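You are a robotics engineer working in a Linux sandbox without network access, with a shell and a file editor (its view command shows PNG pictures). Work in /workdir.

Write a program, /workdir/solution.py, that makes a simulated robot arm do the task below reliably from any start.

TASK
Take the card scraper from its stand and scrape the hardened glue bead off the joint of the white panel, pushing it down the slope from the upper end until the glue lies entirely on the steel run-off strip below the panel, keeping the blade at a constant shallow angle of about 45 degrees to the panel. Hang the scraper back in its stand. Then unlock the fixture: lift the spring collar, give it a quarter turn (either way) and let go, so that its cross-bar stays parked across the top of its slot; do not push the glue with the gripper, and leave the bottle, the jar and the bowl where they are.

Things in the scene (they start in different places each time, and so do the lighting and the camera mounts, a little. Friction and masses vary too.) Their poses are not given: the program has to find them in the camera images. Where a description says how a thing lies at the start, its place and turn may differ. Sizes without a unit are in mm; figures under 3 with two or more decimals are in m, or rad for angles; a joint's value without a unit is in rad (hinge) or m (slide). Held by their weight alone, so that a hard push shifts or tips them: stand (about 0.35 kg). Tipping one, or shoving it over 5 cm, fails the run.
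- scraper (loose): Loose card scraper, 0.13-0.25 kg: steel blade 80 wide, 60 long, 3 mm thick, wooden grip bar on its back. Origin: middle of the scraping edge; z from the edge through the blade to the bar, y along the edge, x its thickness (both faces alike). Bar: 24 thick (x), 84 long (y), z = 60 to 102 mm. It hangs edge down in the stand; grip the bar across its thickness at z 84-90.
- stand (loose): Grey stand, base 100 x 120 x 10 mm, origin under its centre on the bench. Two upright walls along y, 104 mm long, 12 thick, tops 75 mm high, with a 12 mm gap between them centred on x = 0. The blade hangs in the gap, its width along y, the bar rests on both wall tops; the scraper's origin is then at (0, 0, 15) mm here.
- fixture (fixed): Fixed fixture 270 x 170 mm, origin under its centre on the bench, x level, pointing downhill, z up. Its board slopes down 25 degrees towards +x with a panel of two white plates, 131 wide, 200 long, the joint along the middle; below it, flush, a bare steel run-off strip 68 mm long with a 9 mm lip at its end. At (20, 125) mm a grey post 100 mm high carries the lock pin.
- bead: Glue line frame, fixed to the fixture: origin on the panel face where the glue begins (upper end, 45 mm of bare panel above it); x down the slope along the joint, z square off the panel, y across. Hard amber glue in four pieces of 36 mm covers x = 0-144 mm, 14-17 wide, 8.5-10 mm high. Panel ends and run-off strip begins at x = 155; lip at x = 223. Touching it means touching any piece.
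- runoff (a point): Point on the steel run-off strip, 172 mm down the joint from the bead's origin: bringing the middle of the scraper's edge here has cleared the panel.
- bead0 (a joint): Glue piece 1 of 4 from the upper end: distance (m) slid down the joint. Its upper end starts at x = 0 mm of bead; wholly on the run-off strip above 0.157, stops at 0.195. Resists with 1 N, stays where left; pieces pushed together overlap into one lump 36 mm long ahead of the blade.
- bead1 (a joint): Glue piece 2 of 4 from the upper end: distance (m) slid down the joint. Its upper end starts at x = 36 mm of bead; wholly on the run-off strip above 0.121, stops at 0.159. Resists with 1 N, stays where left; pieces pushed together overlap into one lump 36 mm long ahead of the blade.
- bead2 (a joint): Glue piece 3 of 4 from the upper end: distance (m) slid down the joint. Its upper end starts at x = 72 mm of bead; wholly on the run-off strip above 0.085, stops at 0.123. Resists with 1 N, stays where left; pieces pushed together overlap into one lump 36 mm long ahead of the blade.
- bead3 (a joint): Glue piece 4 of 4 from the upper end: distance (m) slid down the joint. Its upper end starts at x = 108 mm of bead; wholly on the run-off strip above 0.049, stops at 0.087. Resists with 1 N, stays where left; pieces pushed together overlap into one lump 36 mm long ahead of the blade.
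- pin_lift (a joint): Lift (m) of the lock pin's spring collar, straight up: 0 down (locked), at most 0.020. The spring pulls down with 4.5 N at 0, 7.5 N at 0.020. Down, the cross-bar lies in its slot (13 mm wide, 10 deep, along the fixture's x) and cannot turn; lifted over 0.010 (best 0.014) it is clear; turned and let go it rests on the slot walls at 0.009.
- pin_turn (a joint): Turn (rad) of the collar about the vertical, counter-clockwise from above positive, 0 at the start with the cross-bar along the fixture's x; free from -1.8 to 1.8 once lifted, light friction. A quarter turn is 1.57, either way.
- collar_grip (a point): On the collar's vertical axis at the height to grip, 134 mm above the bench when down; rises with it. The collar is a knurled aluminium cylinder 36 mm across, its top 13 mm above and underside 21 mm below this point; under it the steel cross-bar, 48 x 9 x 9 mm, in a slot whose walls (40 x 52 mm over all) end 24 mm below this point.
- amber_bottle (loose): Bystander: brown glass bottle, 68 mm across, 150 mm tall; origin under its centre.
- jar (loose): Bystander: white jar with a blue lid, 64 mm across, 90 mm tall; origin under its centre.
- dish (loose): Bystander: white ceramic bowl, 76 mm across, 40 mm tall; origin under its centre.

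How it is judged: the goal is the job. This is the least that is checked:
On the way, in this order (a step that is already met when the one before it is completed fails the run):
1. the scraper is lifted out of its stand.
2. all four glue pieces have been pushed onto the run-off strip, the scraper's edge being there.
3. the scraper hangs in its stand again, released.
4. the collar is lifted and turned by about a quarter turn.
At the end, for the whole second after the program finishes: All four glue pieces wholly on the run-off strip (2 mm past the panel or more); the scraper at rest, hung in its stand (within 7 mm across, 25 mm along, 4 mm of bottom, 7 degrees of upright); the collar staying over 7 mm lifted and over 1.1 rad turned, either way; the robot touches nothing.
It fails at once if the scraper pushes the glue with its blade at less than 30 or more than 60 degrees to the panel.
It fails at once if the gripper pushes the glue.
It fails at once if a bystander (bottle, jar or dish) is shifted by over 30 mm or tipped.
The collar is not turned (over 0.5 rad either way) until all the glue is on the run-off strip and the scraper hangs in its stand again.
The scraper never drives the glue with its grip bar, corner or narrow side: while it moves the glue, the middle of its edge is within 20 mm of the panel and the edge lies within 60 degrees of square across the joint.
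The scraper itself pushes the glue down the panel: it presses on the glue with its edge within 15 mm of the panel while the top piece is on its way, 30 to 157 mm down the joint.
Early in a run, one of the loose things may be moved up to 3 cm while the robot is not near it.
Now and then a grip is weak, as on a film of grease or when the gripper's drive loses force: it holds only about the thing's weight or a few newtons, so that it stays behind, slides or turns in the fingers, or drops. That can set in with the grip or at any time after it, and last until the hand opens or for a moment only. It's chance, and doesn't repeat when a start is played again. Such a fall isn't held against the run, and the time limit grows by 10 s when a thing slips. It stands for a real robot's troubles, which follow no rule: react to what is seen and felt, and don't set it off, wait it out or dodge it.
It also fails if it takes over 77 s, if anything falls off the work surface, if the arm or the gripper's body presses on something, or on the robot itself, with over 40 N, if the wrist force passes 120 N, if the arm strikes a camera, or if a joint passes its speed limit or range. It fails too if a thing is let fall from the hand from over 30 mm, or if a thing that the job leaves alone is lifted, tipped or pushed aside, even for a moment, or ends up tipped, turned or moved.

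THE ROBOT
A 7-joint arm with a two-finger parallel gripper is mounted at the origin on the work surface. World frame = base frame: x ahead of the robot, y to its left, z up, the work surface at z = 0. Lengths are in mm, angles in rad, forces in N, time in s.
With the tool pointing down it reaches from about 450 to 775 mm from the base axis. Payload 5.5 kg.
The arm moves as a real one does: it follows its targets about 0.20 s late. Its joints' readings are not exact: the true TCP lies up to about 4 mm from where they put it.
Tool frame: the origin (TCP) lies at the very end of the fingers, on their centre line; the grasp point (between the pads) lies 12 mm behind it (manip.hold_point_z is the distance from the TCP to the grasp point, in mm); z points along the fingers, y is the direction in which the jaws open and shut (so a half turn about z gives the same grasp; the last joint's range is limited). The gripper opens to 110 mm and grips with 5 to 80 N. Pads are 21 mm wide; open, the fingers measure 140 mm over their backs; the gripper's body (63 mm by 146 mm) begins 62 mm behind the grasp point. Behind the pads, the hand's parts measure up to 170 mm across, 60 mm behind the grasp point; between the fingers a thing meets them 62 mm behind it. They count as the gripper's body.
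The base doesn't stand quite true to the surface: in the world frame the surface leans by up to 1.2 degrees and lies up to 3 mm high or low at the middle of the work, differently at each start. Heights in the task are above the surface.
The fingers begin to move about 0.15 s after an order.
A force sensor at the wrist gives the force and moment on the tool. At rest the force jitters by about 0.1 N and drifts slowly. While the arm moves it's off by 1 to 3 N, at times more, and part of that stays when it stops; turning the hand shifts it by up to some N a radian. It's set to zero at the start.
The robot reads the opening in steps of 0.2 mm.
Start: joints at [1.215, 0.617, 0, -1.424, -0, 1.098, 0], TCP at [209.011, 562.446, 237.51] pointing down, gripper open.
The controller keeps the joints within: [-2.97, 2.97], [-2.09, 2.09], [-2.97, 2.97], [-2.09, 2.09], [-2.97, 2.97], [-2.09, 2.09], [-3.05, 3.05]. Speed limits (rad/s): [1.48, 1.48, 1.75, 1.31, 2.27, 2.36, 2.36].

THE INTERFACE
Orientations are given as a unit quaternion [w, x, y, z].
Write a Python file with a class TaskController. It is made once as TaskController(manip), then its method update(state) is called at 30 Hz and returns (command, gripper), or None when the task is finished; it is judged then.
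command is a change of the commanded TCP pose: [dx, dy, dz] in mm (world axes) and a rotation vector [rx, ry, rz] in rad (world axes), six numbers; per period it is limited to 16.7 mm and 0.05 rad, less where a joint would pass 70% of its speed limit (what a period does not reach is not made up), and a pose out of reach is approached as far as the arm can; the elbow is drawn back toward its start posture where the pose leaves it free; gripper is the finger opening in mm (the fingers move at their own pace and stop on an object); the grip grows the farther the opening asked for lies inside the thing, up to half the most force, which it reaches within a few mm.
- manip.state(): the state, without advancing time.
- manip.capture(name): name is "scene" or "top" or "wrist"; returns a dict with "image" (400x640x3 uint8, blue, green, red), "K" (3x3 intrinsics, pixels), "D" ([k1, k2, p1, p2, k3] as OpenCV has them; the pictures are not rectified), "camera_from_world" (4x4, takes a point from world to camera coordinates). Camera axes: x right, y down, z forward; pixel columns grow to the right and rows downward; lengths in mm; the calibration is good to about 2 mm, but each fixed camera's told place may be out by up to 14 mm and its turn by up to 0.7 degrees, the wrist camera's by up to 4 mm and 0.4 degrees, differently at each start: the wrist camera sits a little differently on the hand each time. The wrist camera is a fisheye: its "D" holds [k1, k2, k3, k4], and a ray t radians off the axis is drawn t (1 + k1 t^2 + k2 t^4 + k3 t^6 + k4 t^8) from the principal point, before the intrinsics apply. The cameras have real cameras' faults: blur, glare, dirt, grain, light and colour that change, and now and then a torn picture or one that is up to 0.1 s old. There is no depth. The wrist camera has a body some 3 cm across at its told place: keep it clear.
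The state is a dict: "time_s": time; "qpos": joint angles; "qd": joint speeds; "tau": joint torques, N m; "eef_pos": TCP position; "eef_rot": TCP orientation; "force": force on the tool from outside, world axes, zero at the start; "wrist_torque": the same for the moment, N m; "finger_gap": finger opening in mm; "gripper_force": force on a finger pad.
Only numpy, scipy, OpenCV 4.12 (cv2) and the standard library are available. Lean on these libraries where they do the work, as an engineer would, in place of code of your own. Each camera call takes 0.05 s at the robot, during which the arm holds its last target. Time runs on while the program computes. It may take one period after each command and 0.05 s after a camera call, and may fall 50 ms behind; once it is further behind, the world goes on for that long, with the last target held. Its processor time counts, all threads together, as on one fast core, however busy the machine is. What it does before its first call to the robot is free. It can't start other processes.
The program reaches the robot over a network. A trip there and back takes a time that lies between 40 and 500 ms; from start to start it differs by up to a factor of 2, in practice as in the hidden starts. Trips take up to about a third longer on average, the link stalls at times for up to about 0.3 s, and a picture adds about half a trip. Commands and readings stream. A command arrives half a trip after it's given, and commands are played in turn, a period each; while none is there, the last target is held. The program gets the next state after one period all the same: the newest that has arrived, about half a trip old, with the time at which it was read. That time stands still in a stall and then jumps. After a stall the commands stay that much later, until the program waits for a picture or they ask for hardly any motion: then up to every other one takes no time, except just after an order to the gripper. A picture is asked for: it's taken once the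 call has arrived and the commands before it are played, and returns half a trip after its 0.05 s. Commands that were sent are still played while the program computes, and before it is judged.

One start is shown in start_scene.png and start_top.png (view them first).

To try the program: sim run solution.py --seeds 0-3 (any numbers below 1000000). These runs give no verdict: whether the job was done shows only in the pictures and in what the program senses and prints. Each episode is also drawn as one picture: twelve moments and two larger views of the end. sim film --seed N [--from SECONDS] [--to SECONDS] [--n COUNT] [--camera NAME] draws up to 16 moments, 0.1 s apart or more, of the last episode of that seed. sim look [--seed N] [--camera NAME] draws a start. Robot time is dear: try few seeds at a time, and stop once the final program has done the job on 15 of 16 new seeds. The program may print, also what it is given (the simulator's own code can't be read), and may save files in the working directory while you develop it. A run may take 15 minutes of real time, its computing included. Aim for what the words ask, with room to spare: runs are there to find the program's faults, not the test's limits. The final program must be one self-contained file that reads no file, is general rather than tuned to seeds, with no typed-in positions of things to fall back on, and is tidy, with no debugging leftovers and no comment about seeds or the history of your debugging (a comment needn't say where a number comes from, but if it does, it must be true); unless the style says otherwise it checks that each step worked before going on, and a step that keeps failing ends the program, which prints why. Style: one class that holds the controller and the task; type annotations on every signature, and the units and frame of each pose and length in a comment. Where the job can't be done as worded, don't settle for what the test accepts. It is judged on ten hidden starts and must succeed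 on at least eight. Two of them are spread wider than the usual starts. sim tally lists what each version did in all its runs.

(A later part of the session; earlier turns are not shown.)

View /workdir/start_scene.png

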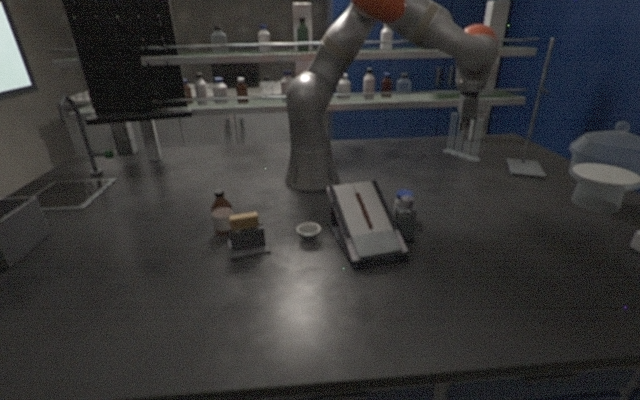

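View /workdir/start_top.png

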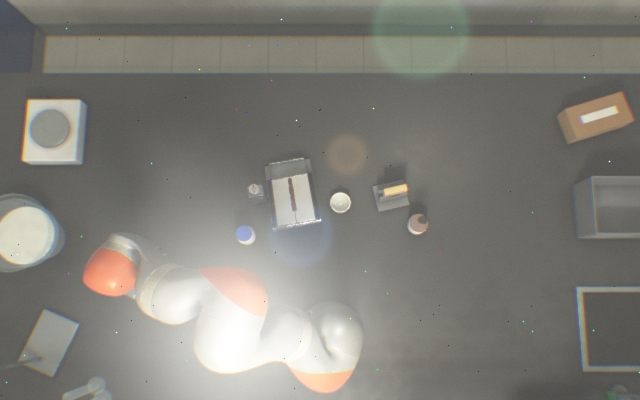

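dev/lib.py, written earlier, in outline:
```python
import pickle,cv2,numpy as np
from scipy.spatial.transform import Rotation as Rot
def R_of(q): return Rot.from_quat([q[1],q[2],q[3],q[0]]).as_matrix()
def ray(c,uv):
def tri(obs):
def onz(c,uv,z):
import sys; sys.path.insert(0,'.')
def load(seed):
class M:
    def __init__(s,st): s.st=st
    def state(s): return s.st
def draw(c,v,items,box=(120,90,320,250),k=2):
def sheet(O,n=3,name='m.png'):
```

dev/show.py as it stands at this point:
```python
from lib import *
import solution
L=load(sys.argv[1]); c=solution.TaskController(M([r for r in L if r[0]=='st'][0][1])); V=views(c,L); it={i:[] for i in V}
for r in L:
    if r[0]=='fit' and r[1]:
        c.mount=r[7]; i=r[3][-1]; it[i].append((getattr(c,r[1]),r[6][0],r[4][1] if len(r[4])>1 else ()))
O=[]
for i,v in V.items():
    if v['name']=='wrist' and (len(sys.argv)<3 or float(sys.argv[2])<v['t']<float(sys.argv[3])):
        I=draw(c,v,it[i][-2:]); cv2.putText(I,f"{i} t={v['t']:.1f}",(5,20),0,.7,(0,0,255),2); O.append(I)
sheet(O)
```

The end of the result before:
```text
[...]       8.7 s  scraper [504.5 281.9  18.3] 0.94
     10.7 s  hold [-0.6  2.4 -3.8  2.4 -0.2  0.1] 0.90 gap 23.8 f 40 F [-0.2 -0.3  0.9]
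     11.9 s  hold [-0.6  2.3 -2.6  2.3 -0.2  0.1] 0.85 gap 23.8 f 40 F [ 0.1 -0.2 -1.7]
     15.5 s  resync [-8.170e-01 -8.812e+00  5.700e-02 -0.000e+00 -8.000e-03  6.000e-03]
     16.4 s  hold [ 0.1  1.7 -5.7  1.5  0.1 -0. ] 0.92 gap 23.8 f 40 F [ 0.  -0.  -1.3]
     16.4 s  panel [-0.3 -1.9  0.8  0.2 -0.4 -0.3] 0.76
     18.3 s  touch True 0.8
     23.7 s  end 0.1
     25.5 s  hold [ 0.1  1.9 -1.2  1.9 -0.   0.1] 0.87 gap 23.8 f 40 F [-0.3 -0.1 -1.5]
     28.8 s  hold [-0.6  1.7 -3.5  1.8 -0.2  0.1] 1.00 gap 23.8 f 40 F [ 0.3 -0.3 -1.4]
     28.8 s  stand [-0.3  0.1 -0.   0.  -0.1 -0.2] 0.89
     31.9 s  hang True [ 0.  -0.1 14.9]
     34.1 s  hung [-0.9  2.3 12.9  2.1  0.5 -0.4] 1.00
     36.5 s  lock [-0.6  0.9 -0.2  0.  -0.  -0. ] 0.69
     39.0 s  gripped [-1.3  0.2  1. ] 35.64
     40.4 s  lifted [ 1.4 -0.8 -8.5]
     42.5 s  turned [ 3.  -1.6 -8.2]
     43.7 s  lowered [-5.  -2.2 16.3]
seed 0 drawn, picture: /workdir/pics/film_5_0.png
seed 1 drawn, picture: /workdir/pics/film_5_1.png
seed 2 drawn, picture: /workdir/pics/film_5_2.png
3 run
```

```bash
cd /workdir; cat > dev/tr.py <<'E'
from lib import *
L=load(sys.argv[1]); a,b=map(float,sys.argv[2:4]); k=int(sys.argv[4]) if len(sys.argv)>4 else 3
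for r in [r for r in L if r[0]=='st' and a<r[1]['time_s']<b][::k]:
    s=r[1]; print(f"{s['time_s']:.2f}",s['eef_pos'].round(1),(r[2][:3,3]-s['eef_pos']).round(1),s['force'].round(1),s['wrist_torque'].round(2),round(s['finger_gap'],1),round(s['gripper_force']),s['qpos'].round(2) if len(sys.argv)>5 else '')
E
python3 dev/tr.py 0 25.6 33 8 q;  python3 dev/tr.py 1 14 21.5 4; python3 dev/tr.py 1 27.3 29.5 2; python3 dev/tr.py 1 34.5 41 4;  python3 dev/show.py 1; cp m.png m1.png; python3 dev/show.py 0
```

View /workdir/m1.png

View /workdir/m.png

View /workdir/pics/film_5_2.png

```text
25.61 [ 554.9 -147.9  166.1] [ 0.  -0.   1.3] [ 0.2 -0.2 -2.9] [0.86 0.39 0.  ] 23.8 40 [ 0.22  0.61 -0.34 -1.83 -0.54  0.55 -0.83]
25.88 [ 554.7 -147.9  173.9] [ 0.2 -0.1 47.2] [-0.1 -0.4 -5.1] [0.94 0.44 0.01] 23.8 40 [ 0.22  0.59 -0.33 -1.83 -0.53  0.57 -0.84]
26.14 [ 555.7 -148.1  226.5] [-0.8  0.1 38.5] [ 1.3 -0.5 -3. ] [0.81 0.38 0.02] 23.8 40 [ 0.21  0.5  -0.31 -1.8  -0.51  0.68 -0.92]
26.41 [ 556.  -143.5  260.1] [ 6.8 37.5  4.9] [ 0.1 -2.7 -2. ] [ 0.71  0.42 -0.04] 23.8 40 [ 0.2   0.45 -0.3  -1.77 -0.49  0.76 -0.96]
26.67 [565.5 -96.1 264.5] [15.3 85.7  0.5] [-0.3 -0.3 -1.8] [ 0.71  0.39 -0.03] 23.8 40 [ 0.25  0.46 -0.26 -1.72 -0.48  0.84 -0.97]
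26.92 [582.5 -12.2 265.1] [16.8 99.7 -0.1] [-0.6  0.8 -3.4] [ 0.78  0.35 -0.01] 23.8 40 [ 0.33  0.52 -0.19 -1.61 -0.45  0.98 -1.  ]
27.21 [595.8  64.7 265. ] [ 21.8 120.2   0. ] [-1.5  0.1 -2.8] [ 0.81  0.3  -0.01] 23.8 40 [ 0.4   0.59 -0.13 -1.48 -0.42  1.1  -1.04]
27.48 [607.6 123.3 265.3] [ 19.8 112.8  -0.3] [-1.6  0.3 -2.3] [ 0.72  0.25 -0.02] 23.8 40 [ 0.45  0.66 -0.09 -1.34 -0.39  1.2  -1.08]
27.74 [622.1 200.6 265.2] [  5.4  36.7 -31.8] [-0.9  1.8 -2.2] [0.86 0.17 0.02] 23.8 40 [ 0.5   0.78 -0.05 -1.13 -0.37  1.35 -1.14]
28.01 [626.5 229.8 257.8] [  1.    7.5 -80.9] [-0.7  0.7 -0.8] [ 0.7   0.16 -0.02] 23.8 40 [ 0.53  0.84 -0.05 -1.05 -0.35  1.39 -1.17]
28.27 [627.2 233.3 209. ] [  0.3   4.  -35.5] [-2.4 -0.  -4.3] [ 0.75  0.19 -0.03] 23.8 40 [ 0.54  0.89 -0.06 -1.08 -0.34  1.31 -1.14]
28.42 [627.  233.4 186.4] [  0.6   3.9 -12.9] [-2.3 -0.4 -3.9] [ 0.77  0.17 -0.01] 23.8 40 [ 0.55  0.91 -0.07 -1.09 -0.34  1.28 -1.13]
28.81 [626.9 233.4 173.9] [ 0.7  3.9 -0.4] [-1.   0.  -2.6] [ 0.72  0.16 -0.02] 23.8 40 [ 0.56  0.93 -0.09 -1.1  -0.32  1.25 -1.13]
29.07 [626.8 233.4 173.5] [0.7 3.9 0. ] [-1.  -0.1 -2.7] [ 0.7   0.17 -0.01] 23.8 40 [ 0.56  0.93 -0.1  -1.1  -0.31  1.25 -1.13]
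29.34 [626.9 233.4 173.5] [0.7 3.9 0. ] [-1.1  0.1 -2.6] [ 0.72  0.17 -0.01] 23.8 40 [ 0.57  0.93 -0.11 -1.1  -0.31  1.25 -1.14]
29.60 [626.9 233.3 173.5] [0.7 4.  0. ] [-1.1 -0.  -2.7] [ 0.71  0.18 -0.01] 23.8 40 [ 0.57  0.93 -0.11 -1.1  -0.3   1.25 -1.14]
29.88 [626.9 233.3 173.5] [0.7 3.9 0. ] [-1.1  0.2 -2.7] [ 0.7   0.16 -0.02] 23.8 40 [ 0.57  0.93 -0.12 -1.1  -0.29  1.25 -1.15]
30.14 [626.8 233.4 173.4] [0.7 3.9 0.1] [-1.1  0.  -2.7] [ 0.7   0.17 -0.  ] 23.8 40 [ 0.58  0.93 -0.13 -1.1  -0.29  1.25 -1.15]
30.41 [626.9 233.4 173.5] [0.7 3.9 0. ] [-1.1 -0.1 -2.7] [ 0.71  0.16 -0.01] 23.8 40 [ 0.58  0.93 -0.14 -1.1  -0.28  1.25 -1.15]
30.68 [626.8 233.4 173.4] [0.8 3.9 0.1] [-1.1 -0.1 -2.7] [ 0.72  0.17 -0.02] 23.8 40 [ 0.58  0.93 -0.14 -1.1  -0.28  1.25 -1.15]
30.94 [626.9 233.4 173.5] [0.7 3.9 0. ] [-1.2 -0.1 -2.6] [ 0.72  0.18 -0.02] 23.8 40 [ 0.59  0.93 -0.15 -1.1  -0.27  1.24 -1.16]
31.20 [626.8 233.4 173.4] [0.7 3.9 0.1] [-1.   0.  -2.6] [ 0.71  0.17 -0.01] 23.8 40 [ 0.59  0.93 -0.15 -1.1  -0.27  1.24 -1.16]
31.48 [626.9 233.3 173.5] [0.7 4.  0. ] [-1.   0.  -2.6] [0.7  0.16 0.  ] 23.8 40 [ 0.59  0.93 -0.15 -1.1  -0.27  1.24 -1.16]
31.74 [626.9 233.4 173.5] [0.7 3.9 0.1] [-1.1  0.1 -2.6] [ 0.71  0.18 -0.01] 23.8 40 [ 0.59  0.93 -0.16 -1.1  -0.26  1.24 -1.16]
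32.01 [626.9 233.3 173.5] [0.7 4.  0. ] [-1.2  0.  -2.6] [ 0.71  0.17 -0.01] 23.8 40 [ 0.59  0.93 -0.16 -1.1  -0.26  1.24 -1.16]
14.01 [471.1 244.9 219.6] [-0.6 -0.1 -1.4] [ 0.4  0.7 -2. ] [-0.17  0.62  0.  ] 23.8 40 
14.14 [470.8 244.8 218.9] [-1.3 -0.3 -2.9] [ 0.2  0.8 -1.7] [-0.17  0.62  0.  ] 23.8 40 
14.28 [470.1 244.6 217.3] [-1.2 -0.3 -2.6] [ 0.2  0.8 -1.7] [-0.15  0.63 -0.  ] 23.8 40 
14.41 [469.3 244.4 215.7] [-0.7 -0.2 -1.6] [-0.1  0.9 -2.2] [-0.17  0.63  0.01] 23.8 40 
14.54 [468.8 244.3 214.7] [-0.6 -0.1 -1.3] [ 0.1  0.9 -2. ] [-0.17  0.64 -0.  ] 23.8 40 
14.68 [468.4 244.2 213.9] [-0.5 -0.1 -1.2] [ 0.3  0.8 -2.2] [-0.17  0.63  0.01] 23.8 40 
14.81 [468.1 244.1 213.1] [-0.5 -0.1 -1.2] [ 0.3  0.7 -2.2] [-0.16  0.63 -0.  ] 23.8 40 
14.94 [467.7 244.  212.4] [-0.5 -0.1 -1.2] [-0.   0.7 -2.1] [-0.19  0.63  0.01] 23.8 40 
15.07 [467.4 243.9 211.6] [-0.5 -0.1 -1.1] [ 0.3  0.7 -1.9] [-0.17  0.61 -0.  ] 23.8 40 
15.21 [467.  243.8 210.9] [-0.5 -0.1 -1.1] [ 0.   0.4 -2.2] [-0.16  0.62  0.01] 23.8 40 
15.34 [466.7 243.8 210.2] [-0.5 -0.1 -1.1] [ 0.3  0.5 -2.3] [-0.17  0.63 -0.  ] 23.8 40 
15.47 [466.5 243.7 209.6] [ 0.  -0.   0.1] [1.  0.7 1.1] [-0.15  0.13  0.02] 23.8 40 
15.61 [466.5 243.8 209.4] [ 0.  -0.   0.3] [1.7 0.7 1.5] [-0.18 -0.07  0.05] 23.8 40 
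15.73 [466.5 243.7 209.6] [-0.  -0.   0.1] [ 1.4  0.8 -0.5] [-0.16  0.15  0.02] 23.8 40 
15.88 [466.5 243.7 209.7] [-0. -0.  0.] [ 1.1  0.8 -0.9] [-0.12  0.27  0.03] 23.8 40 
16.01 [466.5 243.7 209.7] [-0.  0. -0.] [ 1.   0.8 -0.9] [-0.13  0.29  0.04] 23.8 40 
16.14 [466.7 243.8 209.6] [ 4.4  1.1 -2.3] [-0.1  0.6 -0.4] [-0.18  0.38  0.02] 23.8 40 
16.27 [469.  244.3 208.5] [ 6.7  1.8 -3.5] [ 0.4  1.1 -0.3] [-0.15  0.36  0.01] 23.8 40 
16.40 [472.5 245.3 206.7] [ 7.8  2.  -4.1] [ 0.5  0.9 -0.1] [-0.15  0.33  0.02] 23.8 40 
16.54 [477.2 246.5 204.3] [ 7.9  2.  -4.1] [ 0.2  0.6 -0. ] [-0.15  0.28  0.03] 23.8 40 
16.68 [481.7 247.7 202. ] [ 7.9  2.  -4.1] [0.5 0.7 0.4] [-0.15  0.28  0.03] 23.8 40 
16.81 [486.3 248.9 199.6] [ 8.   2.  -4.1] [-0.2  0.8  1.3] [-0.21  0.37  0.02] 23.8 40 
16.94 [490.9 250.1 197.3] [ 8.   2.1 -4.1] [0.2 0.5 2. ] [-0.22  0.34  0.03] 23.8 40 
17.07 [495.6 251.3 194.9] [ 8.   2.1 -4.1] [-0.1  0.3  1. ] [-0.23  0.35  0.02] 23.8 40 
17.21 [500.2 252.5 192.6] [ 8.   2.1 -4.1] [-0.3  0.9  0.8] [-0.25  0.35 -0.  ] 23.8 40 
17.34 [504.8 253.8 190.3] [ 8.   2.  -4.1] [-0.1 -0.1  0.3] [-0.24  0.37  0.  ] 23.8 40 
17.48 [509.5 254.9 187.9] [ 8.   2.1 -4.1] [0.3 0.3 1.3] [-0.25  0.35  0.02] 23.8 40 
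17.61 [514.1 256.2 185.6] [ 8.   2.1 -4.1] [-1.1  0.5  2.5] [-0.25  0.44  0.03] 23.8 40 
17.74 [518.7 257.4 183.3] [ 8.   2.1 -4.1] [-0.9  1.1  2.2] [-0.3   0.47  0.01] 23.8 40 
17.88 [523.4 258.6 181. ] [ 8.   2.1 -4.1] [-0.4  0.1  2.6] [-0.32  0.47  0.  ] 23.8 40 
18.01 [528.  259.7 178.6] [ 8.   2.1 -4.1] [-1.   0.1  1.9] [-0.34  0.48 -0.  ] 23.8 40 
18.14 [532.6 261.  176.3] [ 8.   2.1 -4.1] [-0.6 -0.   1.8] [-0.36  0.52 -0.02] 23.8 40 
18.27 [537.3 262.2 173.9] [ 8.1  2.1 -4. ] [-0.5  0.2  1.9] [-0.35  0.55 -0.01] 23.8 40 
18.41 [541.9 263.4 171.6] [ 8.1  2.1 -4.1] [-0.5 -0.5  1.7] [-0.37  0.57 -0.02] 23.8 40 
18.54 [546.5 264.6 169.3] [ 8.1  2.1 -4.1] [-2.3 -0.4  3.1] [-0.39  0.68 -0.01] 23.8 40 
18.68 [551.2 265.9 166.9] [ 8.1  2.1 -4. ] [-1.4 -0.8  2.5] [-0.42  0.68 -0.03] 23.8 40 
18.81 [555.8 267.  164.6] [ 8.1  2.1 -4. ] [-1.7 -0.4  2.5] [-0.44  0.69 -0.02] 23.8 40 
18.94 [560.4 268.2 162.3] [ 8.1  2.2 -4. ] [-1.8 -0.8  2.4] [-0.45  0.7  -0.05] 23.8 40 
19.07 [565.1 269.4 160. ] [ 8.1  2.1 -4. ] [-2.  -1.   2.1] [-0.47  0.72 -0.03] 23.8 40 
19.21 [569.7 270.6 157.6] [ 8.1  2.2 -4.1] [-2.  -0.8  2.3] [-0.47  0.74 -0.04] 23.8 40 
19.34 [574.4 271.9 155.3] [ 8.1  2.1 -4.1] [-1.9 -0.5  2. ] [-0.47  0.73 -0.04] 23.8 40 
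19.48 [579.  273.1 153. ] [ 8.1  2.1 -4.1] [-2.7 -0.9  3.1] [-0.5   0.85 -0.04] 23.8 40 
19.61 [583.6 274.3 150.6] [ 8.1  2.2 -4. ] [-2.9 -0.9  3.2] [-0.53  0.86 -0.06] 23.8 40 
19.74 [588.3 275.5 148.3] [ 8.1  2.2 -4. ] [-2.8 -1.2  3.2] [-0.54  0.86 -0.05] 23.8 40 
19.88 [592.9 276.7 146. ] [ 8.1  2.2 -4. ] [-2.3 -0.9  2.8] [-0.56  0.88 -0.06] 23.8 40 
20.01 [597.5 277.9 143.6] [ 8.2  2.2 -4. ] [-2.8 -1.   2.8] [-0.58  0.9  -0.07] 23.8 40 
20.14 [602.2 279.1 141.3] [ 8.2  2.2 -4. ] [-2.9 -0.7  3.1] [-0.58  0.9  -0.07] 23.8 40 
20.27 [606.8 280.3 138.9] [ 8.1  2.2 -4. ] [-2.6 -0.4  2.7] [-0.58  0.92 -0.06] 23.8 40 
20.41 [611.5 281.5 136.6] [ 8.1  2.2 -4. ] [-2.9 -0.7  2.5] [-0.57  0.93 -0.06] 23.8 40 
20.54 [616.1 282.7 134.3] [ 8.1  2.2 -4. ] [-2.4 -0.7  3.2] [-0.58  0.91 -0.06] 23.8 40 
20.68 [620.7 284.  132. ] [ 8.2  2.2 -4. ] [-2.9 -1.1  3. ] [-0.57  0.92 -0.06] 23.8 40 
20.81 [625.4 285.1 129.6] [ 8.2  2.2 -4. ] [-3.1 -1.3  2.7] [-0.59  0.94 -0.06] 23.8 40 
20.94 [630.  286.4 127.3] [ 5.8  1.6 -2.9] [-2.8 -1.   2.4] [-0.58  0.93 -0.06] 23.8 40 
21.07 [633.6 287.3 125.5] [ 2.2  0.6 -1. ] [-2.4 -1.   2.6] [-0.55  0.86 -0.07] 23.8 40 
21.21 [635.  287.8 124.8] [0.7 0.2 0.1] [-2.2 -0.6  2.2] [-0.5   0.85 -0.03] 23.8 40 
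21.34 [635.4 287.8 124.7] [-0.8 -0.2  5.3] [-1.3 -0.2 -0.7] [-0.4   0.89 -0.02] 23.8 40 
21.48 [635.  287.7 127.2] [-2.8 -0.7 13.9] [ 0.4  0.8 -2.9] [-0.17  0.64  0.  ] 23.8 40 
27.31 [515.6 -35.4 111. ] [ -0.1  -0.5 -13.2] [ 0.3  0.2 -2. ] [ 0.05 -0.03  0.  ] 23.8 40 
27.38 [515.5 -35.6 107.2] [ -0.1  -0.5 -13.2] [ 0.1  0.6 -1.9] [ 0.05 -0.03  0.01] 23.8 40 
27.44 [515.5 -35.7 103.3] [ -0.1  -0.3 -10. ] [ 0.1  0.7 -2.4] [ 0.07 -0.03  0.01] 23.8 40 
27.51 [515.4 -35.8  99.8] [-0.  -0.2 -7. ] [ 0.5  0.  -2.3] [ 0.07 -0.03  0.  ] 23.8 40 
27.57 [515.3 -35.9  97.1] [ 0.  -0.2 -4.9] [ 0.5  0.6 -2.7] [ 0.06 -0.03  0.01] 23.8 40 
27.64 [515.3 -35.9  95.2] [ 0.  -0.2 -3.6] [ 0.7  0.3 -3. ] [ 0.06 -0.04  0.02] 23.8 40 
27.71 [515.3 -36.   93.9] [ 0.1 -0.1 -2.9] [ 0.5  0.4 -2.2] [ 0.05 -0.02  0.01] 23.8 40 
27.77 [515.3 -36.1  92.9] [ 0.  -0.1 -2.5] [ 0.2  0.4 -2.2] [ 0.06 -0.04 -0.01] 23.8 40 
27.84 [515.3 -36.   92. ] [ 0.1 -0.1 -2.3] [ 0.4  0.5 -2.1] [ 0.07 -0.01  0.  ] 23.8 40 
27.91 [515.3 -36.1  91.4] [ 0.  -0.1 -2.2] [ 0.3  0.4 -2.3] [ 0.06 -0.    0.01] 23.8 40 
27.98 [515.3 -36.1  90.7] [ 0.  -0.1 -2.1] [ 0.4  0.5 -2.3] [ 0.07 -0.03  0.01] 23.8 40 
28.04 [515.3 -36.1  90. ] [ 0.  -0.1 -2.1] [ 0.6  0.5 -2.3] [ 0.06 -0.03  0.  ] 23.8 40 
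28.11 [515.3 -36.2  89.4] [ 0.  -0.1 -2. ] [ 0.7  0.5 -2.1] [ 0.07 -0.02 -0.01] 23.8 40 
28.18 [515.3 -36.2  88.8] [ 0.  -0.1 -2. ] [ 0.5  0.4 -2.3] [ 0.05 -0.02  0.01] 23.8 40 
28.24 [515.3 -36.2  88.2] [ 0.  -0.1 -2. ] [ 0.6  0.4 -2.4] [ 0.07 -0.02  0.02] 23.8 40 
28.31 [515.2 -36.2  87.6] [ 0.  -0.1 -2. ] [ 0.5  0.4 -2.3] [ 0.05 -0.03  0.02] 23.8 40 
28.38 [515.2 -36.3  87. ] [ 0.  -0.1 -2. ] [ 0.6  0.2 -2.4] [ 0.05 -0.03  0.01] 23.8 40 
28.44 [515.2 -36.3  86.7] [0.  0.  0.1] [-8.6  1.8 33.5] [ 0.13  1.81 -0.06] 23.8 40 
28.51 [515.3 -36.3  86.7] [-0.   0.   0.2] [-13.2   2.5  49.4] [ 0.17  2.78 -0.09] 23.8 40 
28.57 [515.2 -36.3  86.8] [ 0.  -0.   0.1] [-10.    1.8  32.9] [ 0.13  2.05 -0.07] 23.8 40 
28.64 [515.3 -36.3  86.8] [-0.1  0.   0. ] [-5.3  0.9 19.9] [ 0.08  1.14 -0.05] 23.8 40 
28.71 [515.3 -36.3  86.8] [-0.1 -0.  -0. ] [-3.2  0.8 12.7] [ 0.07  0.69 -0.03] 23.8 40 
28.77 [515.3 -36.3  86.9] [-0.  -0.  -0.1] [-2.   0.5  8.7] [ 0.05  0.43 -0.03] 23.8 40 
28.84 [515.3 -36.2  86.9] [-0.  -0.  -0.1] [-1.1  0.5  6.5] [ 0.04  0.28 -0.02] 23.8 40 
28.91 [515.3 -36.3  86.9] [-0.   0.  -0.1] [-0.7  0.4  5. ] [ 0.05  0.2  -0.02] 23.8 40 
28.98 [515.3 -36.3  86.9] [-0.1  0.  -0. ] [0.7 0.3 0.2] [ 0.03 -0.03  0.01] 30.7 0 
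29.04 [515.3 -36.3  86.8] [-0. -0. -0.] [0.6 0.2 0.2] [ 0.04 -0.04 -0.  ] 50.3 0 
29.11 [515.3 -36.3  86.8] [ 0. -0. -0.] [0.6 0.3 0.1] [ 0.03 -0.04  0.02] 57.7 0 
29.18 [515.3 -36.3  86.8] [-0. -0. -0.] [0.5 0.2 0.3] [ 0.04 -0.03  0.  ] 59.4 0 
29.24 [515.3 -36.3  86.8] [-0.  0. -0.] [0.7 0.4 0. ] [ 0.05 -0.02  0.  ] 59.8 0 
29.31 [515.2 -36.3  86.8] [ 0. -0. -0.] [0.6 0.2 0.3] [ 0.04 -0.04 -0.  ] 60.0 0 
29.38 [515.3 -36.3  86.8] [-0.   0.   0.6] [0.6 0.4 0.2] [ 0.04 -0.03  0.02] 60.0 0 
29.44 [515.3 -36.3  86.8] [0.  0.  3.7] [ 0.6  0.3 -0.1] [ 0.03 -0.03  0.  ] 60.0 0 
34.51 [572.2 400.8 120.3] [ 0.   0.2 -0.3] [0.6 0.7 0.3] [ 0.   -0.03  0.  ] 58.1 0 
34.64 [572.2 400.8 120. ] [ 0.   0.2 -0.1] [0.6 0.7 0.4] [ 0.01 -0.02  0.02] 58.1 0 
34.77 [572.2 400.8 120. ] [-0.   0.3 -0. ] [0.6 0.7 0.4] [ 0.01 -0.03  0.01] 58.1 0 
34.91 [571.8 400.8 120. ] [ 0.4  0.3 -0. ] [-7.6 -0.4 11.1] [-0.57  1.79 -0.01] 35.6 40 
35.04 [571.8 400.7 120.1] [ 0.4  0.3 -0.1] [-6.7 -2.3  6.7] [-0.55  1.32 -0.01] 35.6 40 
35.17 [571.8 400.8 120.1] [ 0.4  0.3 -0.1] [-6.7 -2.3  6.8] [-0.56  1.35  0.01] 35.6 40 
35.31 [571.8 400.8 120.1] [ 0.4  0.3 -0.1] [-6.9 -2.3  6.8] [-0.57  1.32 -0.01] 35.6 40 
35.44 [571.8 400.8 120.1] [ 0.4  0.3 -0.1] [-6.8 -2.4  7. ] [-0.57  1.36  0.  ] 35.6 40 
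35.58 [571.8 400.8 120.1] [0.5 0.3 0.2] [-6.9 -2.3  7. ] [-0.56  1.36 -0.01] 35.6 40 
35.71 [571.7 400.7 120.1] [0.5 0.4 1.8] [-6.3 -2.1  3.3] [-0.47  1.2  -0.02] 35.6 40 
35.84 [571.7 400.7 120.6] [0.6 0.4 4.4] [-3.6  0.1 -6.4] [-0.09  0.58 -0.  ] 35.6 40 
35.98 [571.8 400.7 122.8] [0.6 0.4 6.2] [-3.7  0.1 -6.4] [-0.06  0.56  0.  ] 35.6 40 
36.11 [571.8 400.7 125.9] [0.6 0.4 6.1] [-3.9 -0.4 -7.3] [-0.08  0.55 -0.02] 35.6 40 
36.24 [571.9 400.7 129.2] [0.6 0.4 4.5] [-3.8  0.1 -7.5] [-0.08  0.58 -0.  ] 35.6 40 
36.38 [571.9 400.7 131.6] [0.6 0.4 2.3] [-3.6 -0.5 -7.3] [-0.09  0.56 -0.01] 35.6 40 
36.51 [571.9 400.7 132.9] [0.6 0.4 1.1] [-3.6 -0.1 -7.9] [-0.07  0.53 -0.02] 35.6 40 
36.64 [571.9 400.7 133.3] [0.5 0.4 0.7] [-3.4 -0.1 -8.2] [-0.06  0.52  0.01] 35.6 40 
36.77 [571.9 400.7 133.4] [0.5 0.4 0.6] [-3.3  0.  -8.2] [-0.05  0.49 -0.01] 35.6 40 
36.91 [571.9 400.7 133.5] [0.5 0.4 0.5] [-3.4 -0.1 -8. ] [-0.04  0.51  0.  ] 35.6 40 
37.04 [571.9 400.7 133.5] [0.5 0.4 0.5] [-3.6 -0.2 -8.1] [-0.03  0.52  0.03] 35.6 40 
37.17 [571.9 400.7 133.4] [0.6 0.4 0.5] [-3.3  0.6 -7.8] [-0.03  0.49  0.04] 35.6 40 
37.31 [571.9 400.7 133.4] [0.5 0.4 0.5] [-3.   0.7 -7.9] [-0.01  0.46  0.04] 35.6 40 
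37.44 [571.9 400.7 133.4] [0.5 0.4 0.6] [-3.1  0.1 -6.9] [-0.03  0.39  0.04] 35.6 40 
37.58 [572.  400.7 133.4] [0.5 0.4 0.5] [-2.2  0.2 -7.4] [-0.03  0.39  0.03] 35.6 40 
37.71 [571.9 400.7 133.4] [0.5 0.4 0.5] [-3.1  0.4 -7.6] [-0.03  0.39  0.03] 35.6 40 
37.84 [571.9 400.7 133.4] [0.5 0.4 0.5] [-3.1 -1.  -6.8] [-0.03  0.41  0.02] 35.6 40 
37.98 [571.9 400.7 133.5] [0.5 0.3 0.5] [-3.6  0.2 -7.5] [-0.06  0.41  0.04] 35.6 40 
38.11 [572.  400.7 133.5] [0.5 0.4 0.5] [-4.6 -0.3 -7.9] [-0.03  0.43  0.03] 35.6 40 
38.24 [572.  400.7 133.5] [0.5 0.4 0.5] [-2.7 -0.7 -8.1] [-0.06  0.45  0.05] 35.6 40 
38.38 [572.  400.7 133.4] [0.5 0.4 0.5] [-3.5 -1.2 -6.6] [-0.07  0.46  0.03] 35.6 40 
38.51 [572.  400.7 133.5] [0.5 0.4 0.5] [-3.6 -0.9 -8.1] [-0.09  0.47  0.01] 35.6 40 
38.64 [572.  400.6 133.5] [0.4 0.5 0.5] [-3.5 -1.1 -8.2] [-0.2   0.42  0.03] 35.6 40 
38.77 [572.  400.7 133.5] [0.4 0.4 0.5] [-3.5 -1.  -7.7] [-0.15  0.39  0.02] 35.6 40 
38.91 [572.  400.7 133.5] [0.4 0.4 0.5] [-3.6 -1.1 -8. ] [-0.14  0.38  0.02] 35.6 40 
39.04 [572.  400.7 133.5] [0.4 0.4 0.5] [-3.4 -1.  -7.9] [-0.15  0.37  0.02] 35.6 40 
39.17 [572.  400.6 133.5] [ 0.4  0.5 -0.2] [-3.6 -1.2 -7.2] [-0.18  0.41  0.02] 35.6 40 
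39.31 [572.  400.6 133.1] [ 0.4  0.5 -1.2] [-3.9 -1.3 -7.1] [-0.19  0.41  0.01] 35.6 40 
39.44 [572.  400.6 132.3] [ 0.4  0.4 -2. ] [-3.9 -1.3 -7.1] [-0.19  0.42  0.02] 35.6 40 
39.58 [572.  400.6 130.9] [ 0.3  0.5 -1.7] [-3.8 -1.4 -7. ] [-0.21  0.43  0.03] 35.6 40 
39.71 [572.  400.6 129.8] [ 0.4  0.5 -0.8] [-5.3 -3.   2.9] [-0.4   0.85  0.04] 35.6 40 
39.84 [572.1 400.7 129.7] [ 0.3  0.4 -0.7] [-8.8 -5.9 14.5] [-0.96  1.58  0.04] 35.6 40 
39.98 [572.1 400.7 129.7] [ 0.2  0.4 -0.7] [-10.   -6.9  18.3] [-1.13  1.85  0.04] 35.6 40 
40.11 [572.1 400.7 129.6] [ 0.3  0.4 -0.6] [-10.4  -7.3  19.3] [-1.19  1.9   0.04] 35.6 40 
40.24 [572.1 400.6 129.6] [ 0.2  0.4 -0.6] [-10.3  -7.4  19.5] [-1.23  1.93  0.04] 35.6 40 
40.38 [572.1 400.7 129.6] [ 0.2  0.4 -0.6] [-10.4  -7.4  19.8] [-1.22  1.94  0.05] 35.6 40 
40.51 [572.4 400.8 129.4] [ 0.   0.3 -0.4] [-0.9  0.3 -0. ] [ 0.02 -0.06 -0.  ] 42.3 0 
40.64 [572.3 400.9 129. ] [ 0.   0.2 -0. ] [-1.2 -0.1  0.3] [ 0.01 -0.   -0.  ] 57.0 0 
40.77 [572.3 400.9 129. ] [ 0.   0.2 -0. ] [-1.3 -0.2  0.4] [-0.01 -0.    0.  ] 57.9 0 
40.91 [572.3 400.9 129. ] [0.2 0.2 8.3] [-1.2 -0.1  0.4] [ 0.01 -0.01  0.01] 58.1 0
```

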